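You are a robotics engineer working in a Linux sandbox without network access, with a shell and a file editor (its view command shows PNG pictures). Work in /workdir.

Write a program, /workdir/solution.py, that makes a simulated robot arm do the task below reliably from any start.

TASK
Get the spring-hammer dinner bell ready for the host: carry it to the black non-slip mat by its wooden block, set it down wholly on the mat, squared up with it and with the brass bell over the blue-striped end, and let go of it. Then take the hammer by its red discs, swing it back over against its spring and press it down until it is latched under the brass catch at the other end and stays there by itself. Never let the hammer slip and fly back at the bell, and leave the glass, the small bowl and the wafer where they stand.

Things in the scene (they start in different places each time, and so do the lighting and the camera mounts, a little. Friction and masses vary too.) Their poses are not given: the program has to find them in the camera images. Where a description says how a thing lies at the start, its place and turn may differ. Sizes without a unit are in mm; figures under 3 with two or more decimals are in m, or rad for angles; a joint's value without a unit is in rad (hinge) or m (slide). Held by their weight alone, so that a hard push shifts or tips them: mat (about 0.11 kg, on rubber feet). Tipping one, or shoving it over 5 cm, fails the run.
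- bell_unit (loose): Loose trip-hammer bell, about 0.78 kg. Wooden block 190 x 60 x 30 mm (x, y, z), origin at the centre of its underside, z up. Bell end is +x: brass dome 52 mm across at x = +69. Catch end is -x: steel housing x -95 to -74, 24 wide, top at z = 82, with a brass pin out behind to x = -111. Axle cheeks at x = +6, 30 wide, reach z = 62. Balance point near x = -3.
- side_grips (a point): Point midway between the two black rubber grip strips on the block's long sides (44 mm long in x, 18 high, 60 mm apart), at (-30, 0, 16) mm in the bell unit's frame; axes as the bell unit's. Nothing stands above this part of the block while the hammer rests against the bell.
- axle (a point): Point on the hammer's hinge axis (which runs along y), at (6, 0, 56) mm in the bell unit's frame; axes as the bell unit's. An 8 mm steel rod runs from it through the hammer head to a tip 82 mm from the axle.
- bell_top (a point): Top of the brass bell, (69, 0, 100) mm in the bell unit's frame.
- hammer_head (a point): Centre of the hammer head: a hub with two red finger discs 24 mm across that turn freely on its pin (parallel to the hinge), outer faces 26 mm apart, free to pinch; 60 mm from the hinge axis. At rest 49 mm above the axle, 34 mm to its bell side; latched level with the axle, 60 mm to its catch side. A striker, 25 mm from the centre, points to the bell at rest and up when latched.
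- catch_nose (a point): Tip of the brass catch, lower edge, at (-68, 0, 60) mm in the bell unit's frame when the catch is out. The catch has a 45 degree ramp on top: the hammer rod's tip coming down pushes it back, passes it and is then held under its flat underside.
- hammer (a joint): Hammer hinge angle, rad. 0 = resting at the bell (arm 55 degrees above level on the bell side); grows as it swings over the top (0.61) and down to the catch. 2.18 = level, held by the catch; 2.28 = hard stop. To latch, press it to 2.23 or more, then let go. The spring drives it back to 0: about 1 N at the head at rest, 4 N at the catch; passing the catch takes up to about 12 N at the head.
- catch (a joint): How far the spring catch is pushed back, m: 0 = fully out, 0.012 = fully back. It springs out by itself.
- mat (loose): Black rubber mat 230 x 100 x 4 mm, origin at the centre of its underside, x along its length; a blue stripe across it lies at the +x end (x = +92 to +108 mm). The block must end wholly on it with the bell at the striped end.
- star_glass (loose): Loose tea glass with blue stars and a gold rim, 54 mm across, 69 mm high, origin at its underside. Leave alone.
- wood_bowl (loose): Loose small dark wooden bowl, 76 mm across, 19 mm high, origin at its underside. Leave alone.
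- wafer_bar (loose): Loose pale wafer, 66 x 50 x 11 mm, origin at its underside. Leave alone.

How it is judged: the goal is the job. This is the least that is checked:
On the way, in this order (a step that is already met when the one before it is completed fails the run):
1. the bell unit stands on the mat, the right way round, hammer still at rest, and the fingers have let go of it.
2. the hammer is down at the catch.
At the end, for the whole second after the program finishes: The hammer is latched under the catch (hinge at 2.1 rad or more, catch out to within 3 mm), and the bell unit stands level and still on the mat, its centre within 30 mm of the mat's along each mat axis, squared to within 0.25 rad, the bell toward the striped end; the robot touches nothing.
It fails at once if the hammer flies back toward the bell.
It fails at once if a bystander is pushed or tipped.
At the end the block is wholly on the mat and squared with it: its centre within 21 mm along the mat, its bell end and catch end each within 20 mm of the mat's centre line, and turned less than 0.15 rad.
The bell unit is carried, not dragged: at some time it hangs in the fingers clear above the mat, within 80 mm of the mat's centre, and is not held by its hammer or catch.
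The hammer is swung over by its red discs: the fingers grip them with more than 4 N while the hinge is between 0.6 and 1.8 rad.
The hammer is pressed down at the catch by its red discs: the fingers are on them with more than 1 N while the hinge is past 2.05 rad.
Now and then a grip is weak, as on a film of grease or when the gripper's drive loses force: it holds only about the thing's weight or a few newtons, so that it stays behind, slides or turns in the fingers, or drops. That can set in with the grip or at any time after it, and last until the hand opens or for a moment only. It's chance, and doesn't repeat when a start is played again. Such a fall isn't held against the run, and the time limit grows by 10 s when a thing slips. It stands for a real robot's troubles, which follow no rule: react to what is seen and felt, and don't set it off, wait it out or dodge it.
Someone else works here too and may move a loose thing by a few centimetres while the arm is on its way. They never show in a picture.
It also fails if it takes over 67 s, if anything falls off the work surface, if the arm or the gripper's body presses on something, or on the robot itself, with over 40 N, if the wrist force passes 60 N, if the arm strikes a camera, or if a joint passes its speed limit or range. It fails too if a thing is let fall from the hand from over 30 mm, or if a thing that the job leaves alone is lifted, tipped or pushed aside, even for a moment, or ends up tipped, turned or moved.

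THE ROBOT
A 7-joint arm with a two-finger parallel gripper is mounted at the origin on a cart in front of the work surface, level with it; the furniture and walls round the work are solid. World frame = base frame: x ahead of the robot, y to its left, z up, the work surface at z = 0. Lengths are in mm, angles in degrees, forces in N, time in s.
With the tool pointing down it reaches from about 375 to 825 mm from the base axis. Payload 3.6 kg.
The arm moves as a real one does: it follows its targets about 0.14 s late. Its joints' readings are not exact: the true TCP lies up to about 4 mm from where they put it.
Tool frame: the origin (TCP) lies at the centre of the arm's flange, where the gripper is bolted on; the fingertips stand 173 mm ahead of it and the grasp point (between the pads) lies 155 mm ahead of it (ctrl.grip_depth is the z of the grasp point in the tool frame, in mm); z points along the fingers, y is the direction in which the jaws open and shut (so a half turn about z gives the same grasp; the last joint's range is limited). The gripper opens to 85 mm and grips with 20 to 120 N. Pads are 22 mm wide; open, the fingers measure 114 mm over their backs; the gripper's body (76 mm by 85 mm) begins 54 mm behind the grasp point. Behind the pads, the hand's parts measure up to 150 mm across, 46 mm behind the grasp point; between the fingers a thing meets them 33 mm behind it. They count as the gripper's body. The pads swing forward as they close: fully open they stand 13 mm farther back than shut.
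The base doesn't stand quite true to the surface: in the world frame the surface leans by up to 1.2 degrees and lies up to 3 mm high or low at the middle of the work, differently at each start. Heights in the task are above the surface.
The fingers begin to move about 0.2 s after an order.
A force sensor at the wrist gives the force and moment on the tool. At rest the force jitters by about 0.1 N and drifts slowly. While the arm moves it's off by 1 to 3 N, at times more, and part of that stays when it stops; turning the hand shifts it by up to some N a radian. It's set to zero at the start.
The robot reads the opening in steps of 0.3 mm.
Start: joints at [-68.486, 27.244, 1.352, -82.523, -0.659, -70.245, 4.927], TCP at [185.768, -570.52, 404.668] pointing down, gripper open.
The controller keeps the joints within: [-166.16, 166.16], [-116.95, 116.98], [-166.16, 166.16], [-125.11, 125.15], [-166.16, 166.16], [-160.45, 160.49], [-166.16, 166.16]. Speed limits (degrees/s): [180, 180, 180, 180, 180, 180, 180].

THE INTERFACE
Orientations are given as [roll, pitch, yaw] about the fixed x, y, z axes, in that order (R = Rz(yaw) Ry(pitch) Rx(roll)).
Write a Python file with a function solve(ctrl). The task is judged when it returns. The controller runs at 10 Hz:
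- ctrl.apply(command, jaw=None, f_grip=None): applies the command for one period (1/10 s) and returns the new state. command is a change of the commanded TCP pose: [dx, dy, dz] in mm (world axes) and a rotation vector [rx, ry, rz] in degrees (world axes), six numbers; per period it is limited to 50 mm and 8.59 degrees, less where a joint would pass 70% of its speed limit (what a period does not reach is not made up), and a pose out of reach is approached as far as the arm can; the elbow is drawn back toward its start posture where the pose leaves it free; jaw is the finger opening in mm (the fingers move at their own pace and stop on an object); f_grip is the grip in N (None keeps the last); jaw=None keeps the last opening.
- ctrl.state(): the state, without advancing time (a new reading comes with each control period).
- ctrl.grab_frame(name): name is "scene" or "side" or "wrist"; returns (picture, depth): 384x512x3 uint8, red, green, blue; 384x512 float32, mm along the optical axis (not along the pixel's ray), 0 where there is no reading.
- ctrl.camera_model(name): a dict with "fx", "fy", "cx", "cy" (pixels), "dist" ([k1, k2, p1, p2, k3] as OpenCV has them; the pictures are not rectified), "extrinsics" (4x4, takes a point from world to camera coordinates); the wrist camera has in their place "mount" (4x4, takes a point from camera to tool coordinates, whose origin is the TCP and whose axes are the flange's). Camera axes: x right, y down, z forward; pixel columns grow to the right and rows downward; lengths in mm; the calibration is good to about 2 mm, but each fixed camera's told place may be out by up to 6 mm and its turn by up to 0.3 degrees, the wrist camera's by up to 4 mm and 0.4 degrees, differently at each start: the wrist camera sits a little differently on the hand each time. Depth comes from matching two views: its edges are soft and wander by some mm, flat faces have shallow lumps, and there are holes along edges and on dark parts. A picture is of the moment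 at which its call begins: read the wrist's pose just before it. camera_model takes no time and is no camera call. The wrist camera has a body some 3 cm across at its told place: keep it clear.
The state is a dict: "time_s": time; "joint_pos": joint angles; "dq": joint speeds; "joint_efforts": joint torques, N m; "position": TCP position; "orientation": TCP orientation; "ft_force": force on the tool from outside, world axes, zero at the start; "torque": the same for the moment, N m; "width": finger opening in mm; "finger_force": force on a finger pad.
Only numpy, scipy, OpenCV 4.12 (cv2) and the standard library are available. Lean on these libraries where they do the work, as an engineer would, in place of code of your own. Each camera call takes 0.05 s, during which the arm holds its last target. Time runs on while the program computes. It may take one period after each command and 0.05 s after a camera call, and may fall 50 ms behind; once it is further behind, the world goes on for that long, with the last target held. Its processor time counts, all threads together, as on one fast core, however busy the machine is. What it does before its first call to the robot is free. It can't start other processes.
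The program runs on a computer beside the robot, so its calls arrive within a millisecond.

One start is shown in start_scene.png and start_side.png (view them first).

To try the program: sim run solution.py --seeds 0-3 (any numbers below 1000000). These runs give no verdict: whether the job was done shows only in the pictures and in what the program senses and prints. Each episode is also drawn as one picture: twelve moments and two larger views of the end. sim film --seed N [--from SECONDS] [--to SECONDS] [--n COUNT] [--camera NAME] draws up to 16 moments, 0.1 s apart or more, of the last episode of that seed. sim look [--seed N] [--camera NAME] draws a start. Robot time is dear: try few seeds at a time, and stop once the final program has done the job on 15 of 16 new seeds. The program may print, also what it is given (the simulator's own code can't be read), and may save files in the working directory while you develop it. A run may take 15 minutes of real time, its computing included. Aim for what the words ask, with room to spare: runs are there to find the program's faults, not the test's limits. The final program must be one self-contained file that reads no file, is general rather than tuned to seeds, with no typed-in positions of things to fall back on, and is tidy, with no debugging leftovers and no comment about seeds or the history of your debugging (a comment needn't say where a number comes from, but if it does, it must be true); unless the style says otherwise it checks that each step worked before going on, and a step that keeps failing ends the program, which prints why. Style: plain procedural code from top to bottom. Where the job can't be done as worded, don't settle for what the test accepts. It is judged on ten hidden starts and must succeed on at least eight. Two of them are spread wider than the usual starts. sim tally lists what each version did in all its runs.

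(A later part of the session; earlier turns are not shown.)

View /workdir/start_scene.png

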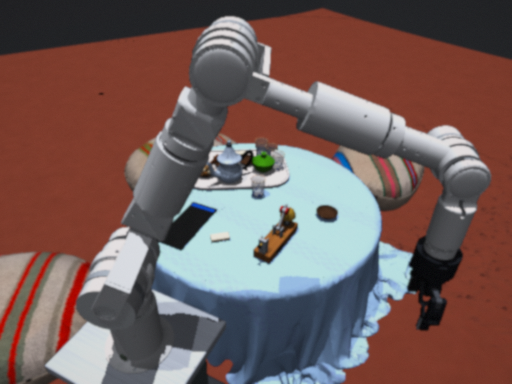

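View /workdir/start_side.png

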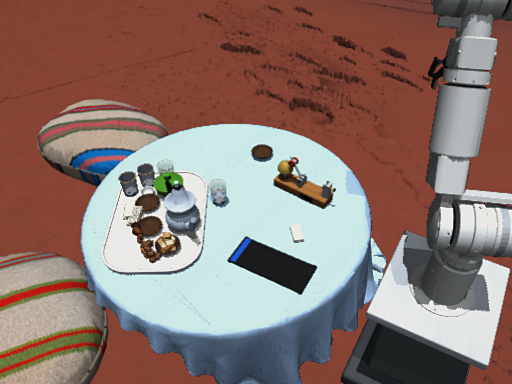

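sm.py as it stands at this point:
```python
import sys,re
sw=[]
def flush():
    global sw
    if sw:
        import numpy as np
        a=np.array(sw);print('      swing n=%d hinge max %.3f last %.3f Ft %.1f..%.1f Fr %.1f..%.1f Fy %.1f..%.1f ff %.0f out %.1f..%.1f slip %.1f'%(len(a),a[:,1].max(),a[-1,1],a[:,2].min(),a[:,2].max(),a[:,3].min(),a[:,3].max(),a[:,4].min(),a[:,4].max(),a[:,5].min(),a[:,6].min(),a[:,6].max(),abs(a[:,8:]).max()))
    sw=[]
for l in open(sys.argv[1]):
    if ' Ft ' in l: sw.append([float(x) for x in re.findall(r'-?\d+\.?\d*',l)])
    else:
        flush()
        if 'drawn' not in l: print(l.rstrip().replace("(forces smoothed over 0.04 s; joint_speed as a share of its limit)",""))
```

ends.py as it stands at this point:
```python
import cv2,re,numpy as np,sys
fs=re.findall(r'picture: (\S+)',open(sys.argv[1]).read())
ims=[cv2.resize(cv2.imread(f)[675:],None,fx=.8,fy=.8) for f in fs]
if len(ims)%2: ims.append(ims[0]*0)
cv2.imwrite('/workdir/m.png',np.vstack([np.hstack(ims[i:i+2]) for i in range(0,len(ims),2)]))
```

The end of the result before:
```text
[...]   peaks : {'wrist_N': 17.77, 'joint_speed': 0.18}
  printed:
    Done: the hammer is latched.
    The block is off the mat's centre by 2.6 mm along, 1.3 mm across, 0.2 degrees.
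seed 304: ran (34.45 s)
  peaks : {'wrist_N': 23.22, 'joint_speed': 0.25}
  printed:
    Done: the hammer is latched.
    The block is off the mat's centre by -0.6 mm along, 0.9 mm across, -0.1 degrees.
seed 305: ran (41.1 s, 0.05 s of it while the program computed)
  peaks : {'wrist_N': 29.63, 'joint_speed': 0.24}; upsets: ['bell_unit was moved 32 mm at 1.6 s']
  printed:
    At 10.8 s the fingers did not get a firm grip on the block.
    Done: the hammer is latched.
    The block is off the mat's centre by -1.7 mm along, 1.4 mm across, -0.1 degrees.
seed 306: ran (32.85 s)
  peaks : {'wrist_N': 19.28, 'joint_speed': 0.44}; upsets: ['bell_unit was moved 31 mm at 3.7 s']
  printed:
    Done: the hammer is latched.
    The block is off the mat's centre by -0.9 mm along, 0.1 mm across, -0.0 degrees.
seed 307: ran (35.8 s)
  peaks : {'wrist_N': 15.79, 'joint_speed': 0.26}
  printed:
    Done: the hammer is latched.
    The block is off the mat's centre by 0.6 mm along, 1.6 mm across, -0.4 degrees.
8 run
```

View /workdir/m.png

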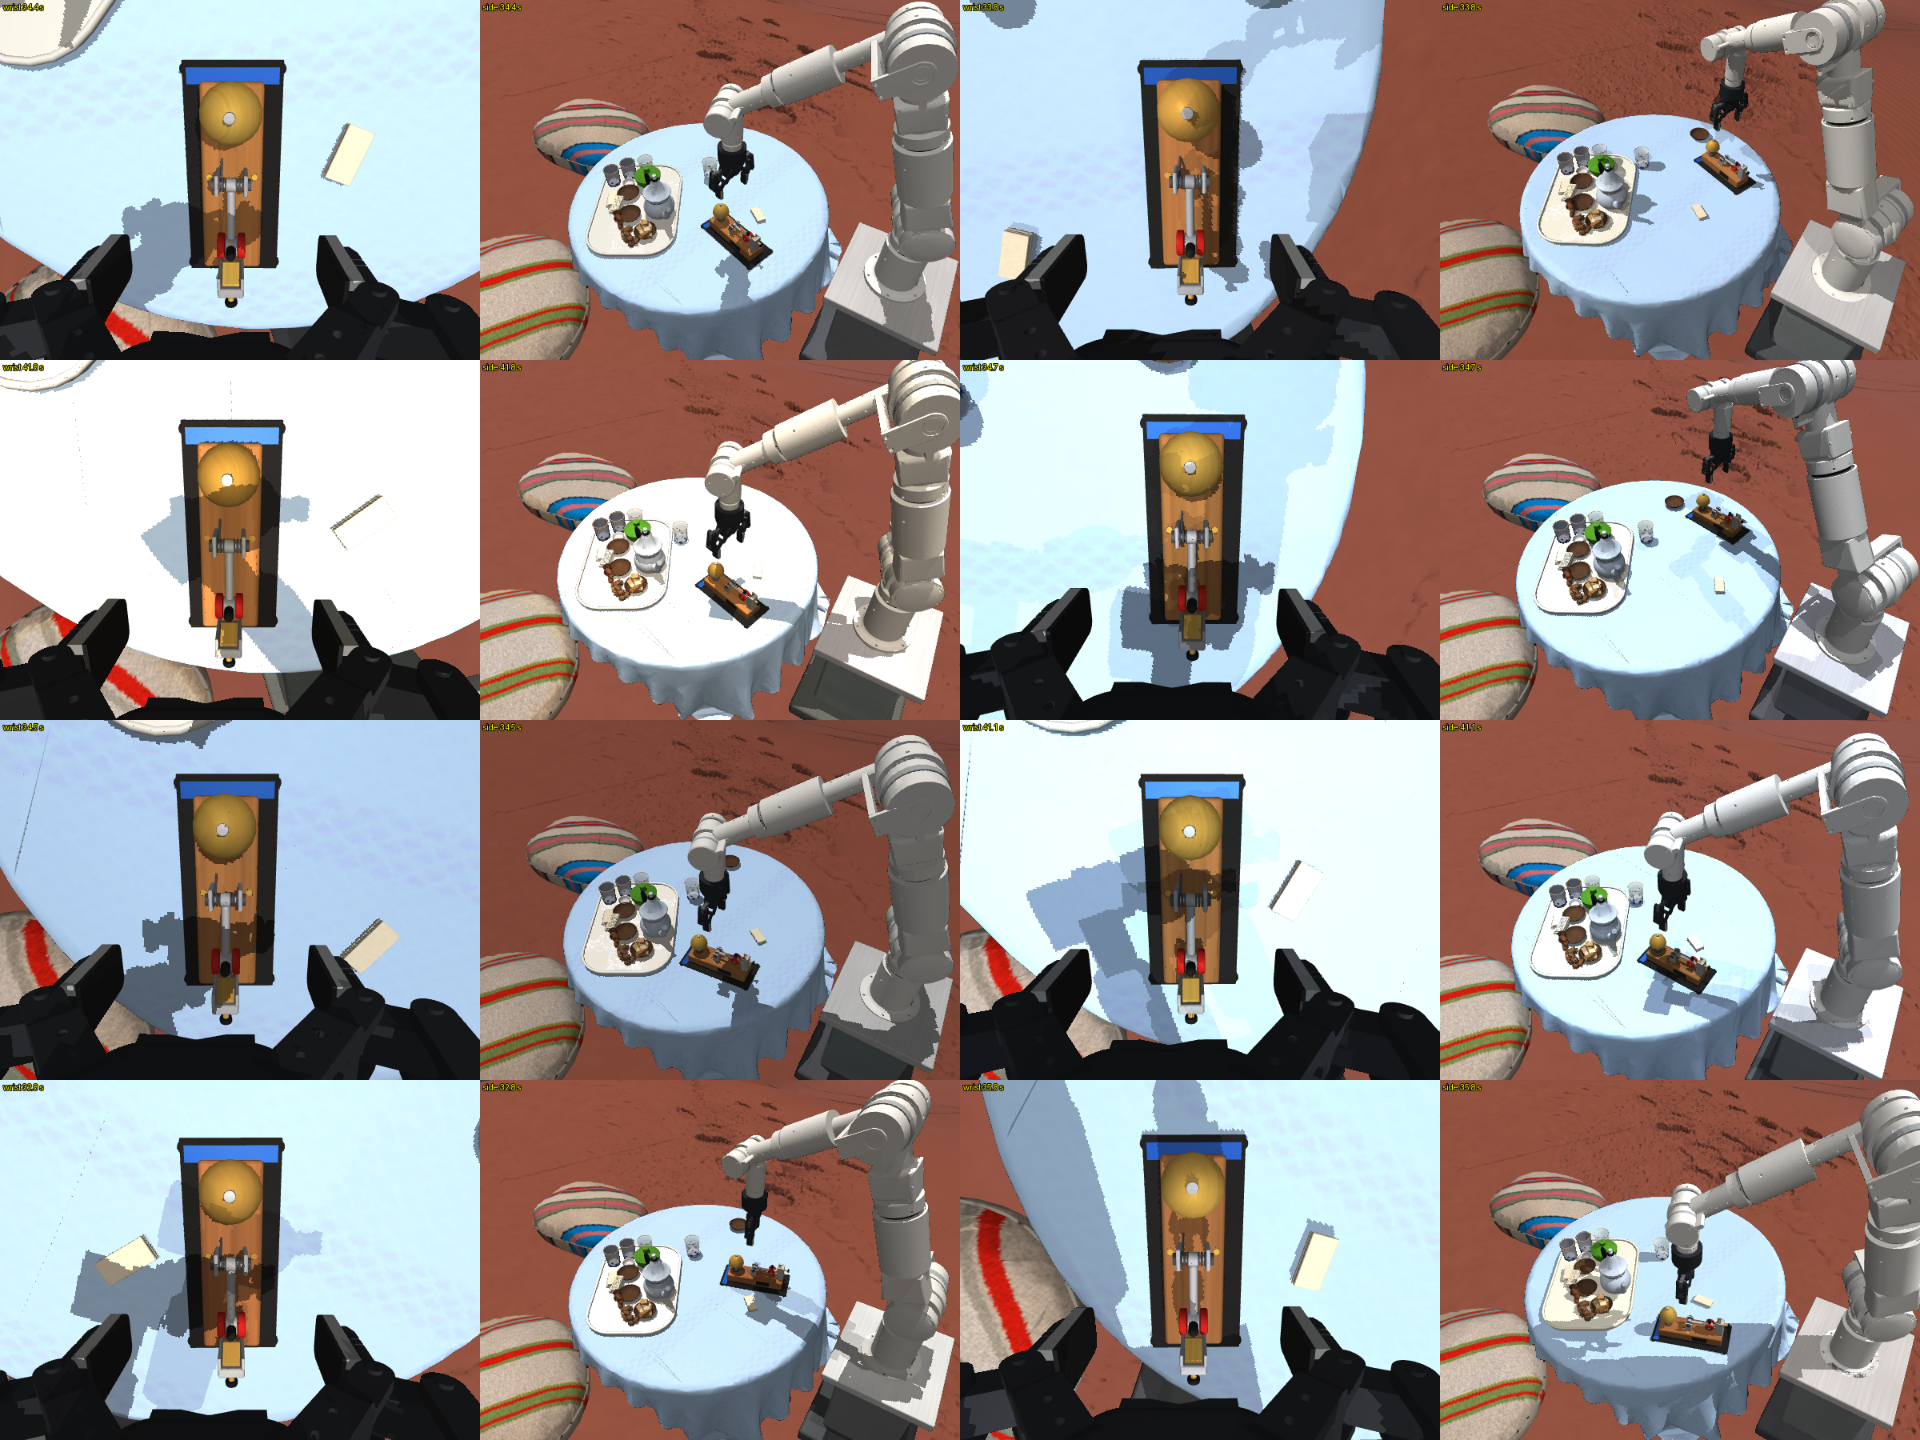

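```bash
cd /workdir; sim run solution.py --seeds 308-315 > o2.txt; python3 sm.py o2.txt; python3 ends.py o2.txt; sim tally; grep -n -i "debug\|seed" solution.py
```

View /workdir/m.png

```text
seed 308: ran (34.65 s)
  peaks : {'wrist_N': 15.46, 'joint_speed': 0.19}; upsets: ['bell_unit was moved 21 mm at 4.0 s']
  printed:
    Done: the hammer is latched.
    The block is off the mat's centre by 2.1 mm along, 0.6 mm across, 0.2 degrees.
seed 309: ran (32.35 s)
  peaks : {'wrist_N': 17.3, 'joint_speed': 0.23}
  printed:
    Done: the hammer is latched.
    The block is off the mat's centre by 0.9 mm along, 3.2 mm across, -0.3 degrees.
seed 310: ran (41.65 s)
  peaks : {'wrist_N': 24.07, 'joint_speed': 0.25}
  printed:
    At 11.2 s the fingers did not get a firm grip on the block.
    Done: the hammer is latched.
    The block is off the mat's centre by 1.6 mm along, 0.6 mm across, -0.3 degrees.
seed 311: ran (33.9 s)
  peaks : {'wrist_N': 18.71, 'joint_speed': 0.22}
  printed:
    Done: the hammer is latched.
    The block is off the mat's centre by -1.1 mm along, 2.1 mm across, -0.3 degrees.
seed 312: ran (34.25 s)
  peaks : {'wrist_N': 17.98, 'joint_speed': 0.28}; upsets: ['bell_unit was moved 31 mm at 5.0 s']
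  printed:
    Done: the hammer is latched.
    The block is off the mat's centre by 0.9 mm along, -0.0 mm across, -0.6 degrees.
seed 313: ran (33.2 s)
  peaks : {'wrist_N': 17.99, 'joint_speed': 0.33}; upsets: ['bell_unit was moved 16 mm at 1.9 s']
  printed:
    Done: the hammer is latched.
    The block is off the mat's centre by -2.9 mm along, 1.7 mm across, -0.2 degrees.
seed 314: ran (34.35 s)
  peaks : {'wrist_N': 19.43, 'joint_speed': 0.24}; upsets: ['bell_unit was moved 18 mm at 4.8 s']
  printed:
    Done: the hammer is latched.
    The block is off the mat's centre by -1.5 mm along, 0.9 mm across, -0.3 degrees.
seed 315: ran (38.65 s)
  peaks : {'wrist_N': 15.91, 'joint_speed': 0.26}
  printed:
    Done: the hammer is latched.
    The block is off the mat's centre by -0.7 mm along, 1.3 mm across, -0.1 degrees.
8 run
version 1, cap.py: 2 runs, on seeds 0-1; peak wrist force 0 N, highest fall 0 mm, largest shift of a thing to be left alone 0 mm
version 2, cap.py: 3 runs, on seeds 9-11; peak wrist force 2 N, highest fall 0 mm, largest shift of a thing to be left alone 5 mm
version 3, dev.py: 5 runs, on seeds 0,9-11; peak wrist force 61 N, highest fall 0 mm, largest shift of a thing to be left alone 12 mm
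version 4, cap.py: 1 runs, on seeds 0; peak wrist force 1 N, highest fall 0 mm, largest shift of a thing to be left alone 0 mm
version 5, dev.py: 12 runs, on seeds 9-17; peak wrist force 32 N, highest fall 12 mm, largest shift of a thing to be left alone 16 mm
version 6, inj.py: 3 runs, on seeds 20-22; peak wrist force 22 N, highest fall 20 mm, largest shift of a thing to be left alone 2 mm
version 7, solution.py: 16 runs, on seeds 100-115; peak wrist force 24 N, highest fall 0 mm, largest shift of a thing to be left alone 11 mm
version 8, cap.py: 25 runs, on seeds 108,200-223; peak wrist force 1 N, highest fall 0 mm, largest shift of a thing to be left alone 2 mm
version 9, solution.py as it stands: 16 runs, on seeds 300-315; peak wrist force 30 N, highest fall 0 mm, largest shift of a thing to be left alone 17 mm
```

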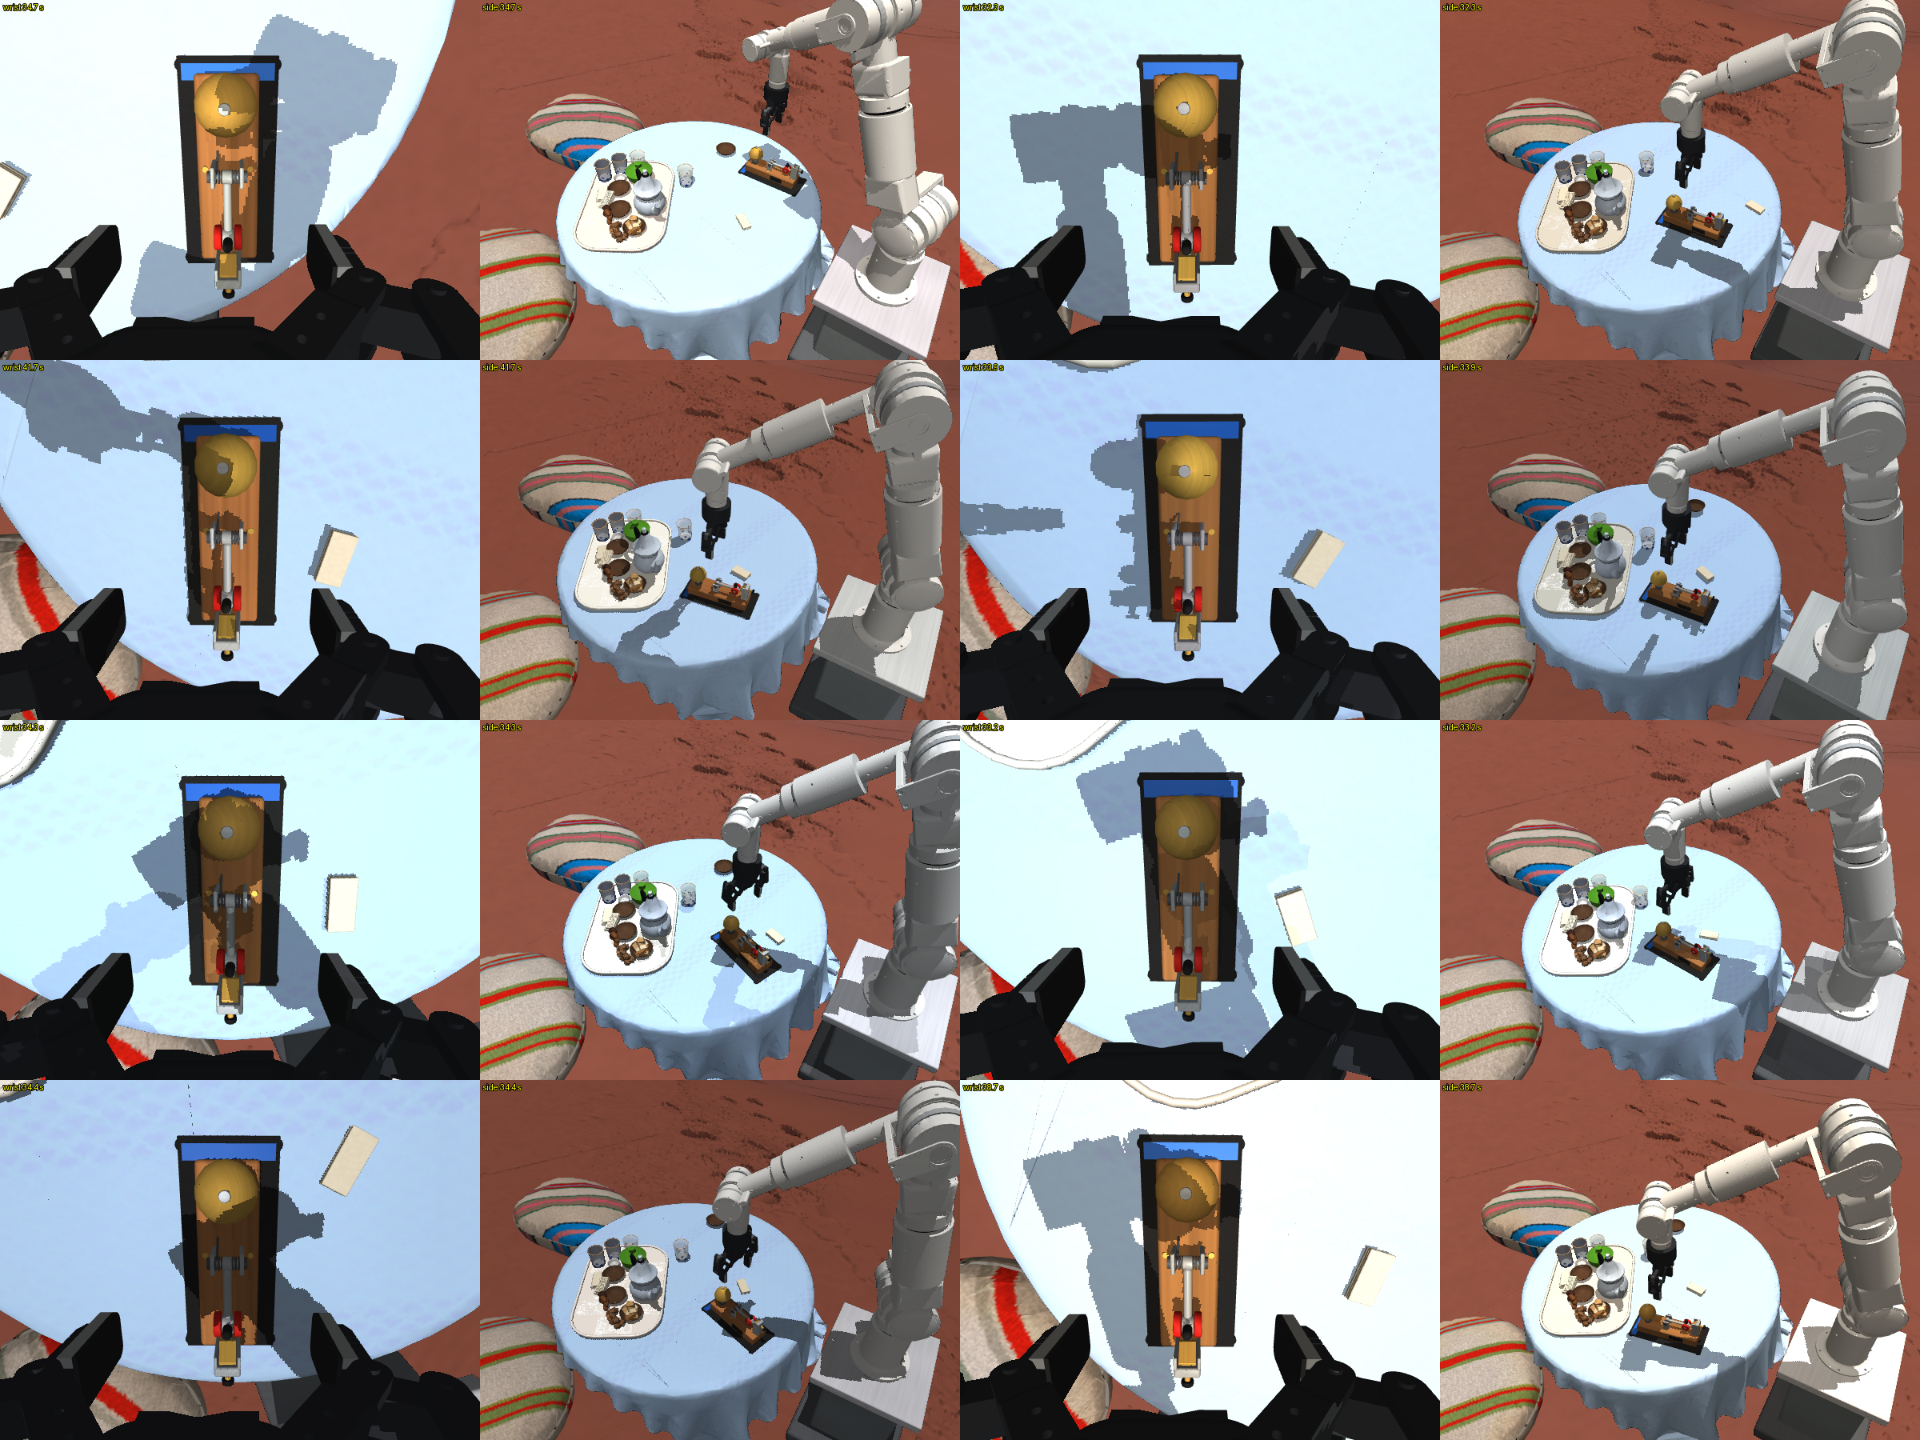

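```bash
cd /workdir; cat > cmp.py <<'E'
import subprocess,re,cv2,numpy as np
txt=open('o.txt').read()+open('o2.txt').read()
o=[]
for s,f in re.findall(r'seed (\d+) drawn, picture: (\S+)',txt):
    p=subprocess.run(['sim','film','--seed',s,'--from','0','--to','0.1','--n','2','--camera','side'],capture_output=True,text=True).stdout.split()[-1]
    a=cv2.imread(p);b=cv2.imread(f)[675:,600:]
    if s=='300':print(a.shape,b.shape)
    h=a.shape[0];a=cv2.resize(a[:,:h*4//3],(600,450),interpolation=cv2.INTER_CUBIC)
    ga,gb=[cv2.cvtColor(x,cv2.COLOR_BGR2GRAY) for x in(a,b)]
    m=np.dstack([ga,ga,gb])[150:340,190:430];m=cv2.resize(m,None,fx=2,fy=2,interpolation=cv2.INTER_CUBIC);cv2.putText(m,s,(5,25),0,.8,(0,255,0),2);o.append(m)
cv2.imwrite('m.png',np.vstack([np.hstack(o[i:i+4]) for i in range(0,16,4)]))
E
python3 cmp.py
```

View /workdir/m.png

```text
(450, 1200, 3) (450, 600, 3)
```

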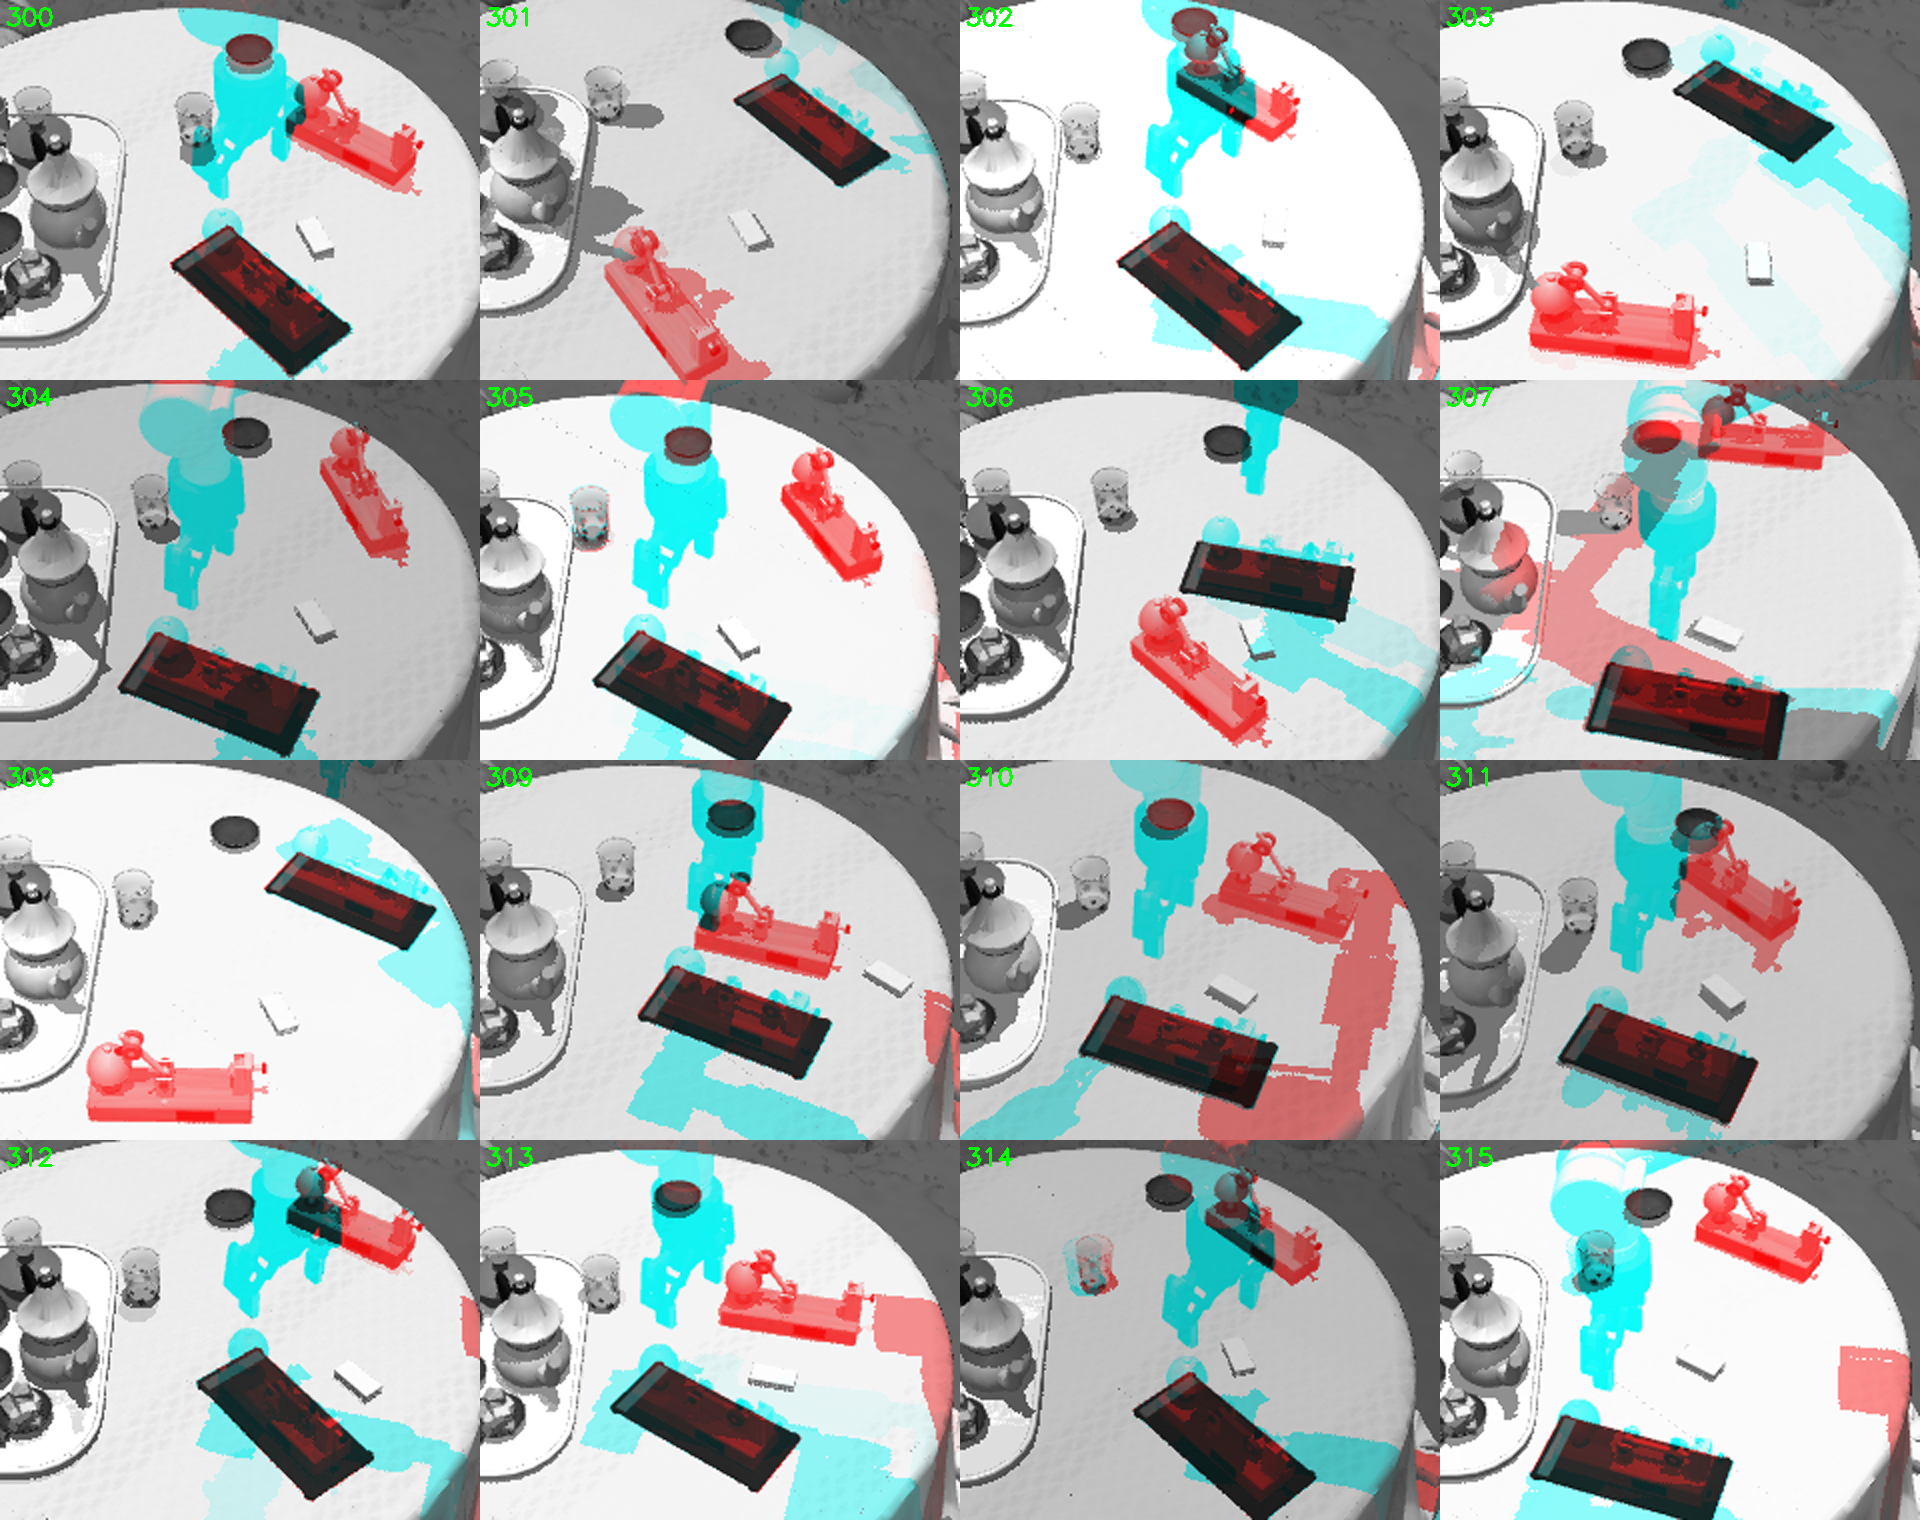

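```bash
cd /workdir; cat > still.py <<'E'
def solve(ctrl):
    for _ in range(330):
        ctrl.apply([0]*6)
E
p=$(sim film --seed 314 --from 0 --to 34 --n 16 --camera side | awk '{print $NF}'); python3 -c "
import cv2,numpy as np
a=cv2.imread('$p');print(a.shape)
t=[cv2.resize(a[r*225:(r+1)*225,c*300:(c+1)*300][80:160,95:185],None,fx=4,fy=4,interpolation=cv2.INTER_CUBIC) for r in range(4) for c in range(4)]
for x in t: cv2.line(x,(140,0),(140,320),(0,0,255),1)
cv2.imwrite('m.png',np.vstack([np.hstack(t[i:i+4]) for i in range(0,16,4)]))"; sim run still.py --seeds 314; sim tally | tail -2
```

View /workdir/m.png

```text
(900, 1200, 3)
seed 314: ran (34.3 s)
  peaks (forces smoothed over 0.04 s; joint_speed as a share of its limit): {'wrist_N': 0.3, 'joint_speed': 0.0}
seed 314 drawn, picture: /workdir/pics/film_84_314.png
1 run
version 9, solution.py as it stands: 16 runs, on seeds 300-315; peak wrist force 30 N, highest fall 0 mm, largest shift of a thing to be left alone 17 mm
version 10, still.py: 1 runs, on seeds 314; peak wrist force 0 N, highest fall 0 mm, largest shift of a thing to be left alone 17 mm
```

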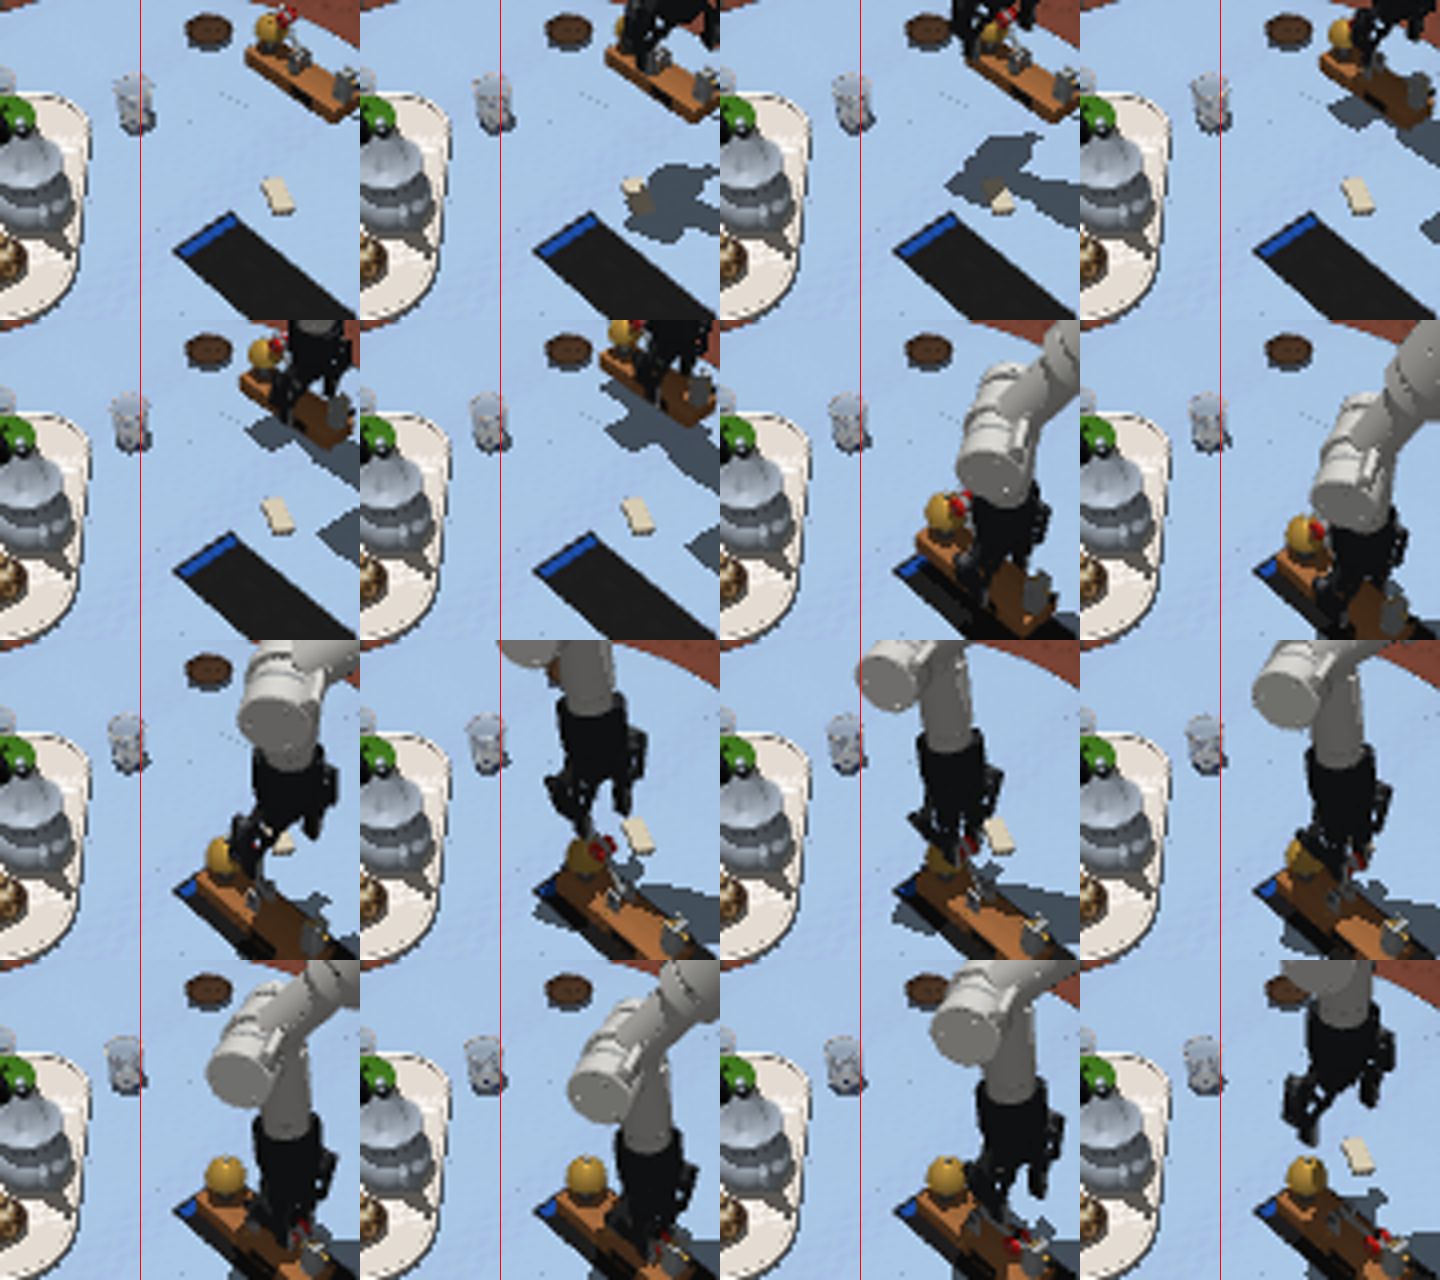

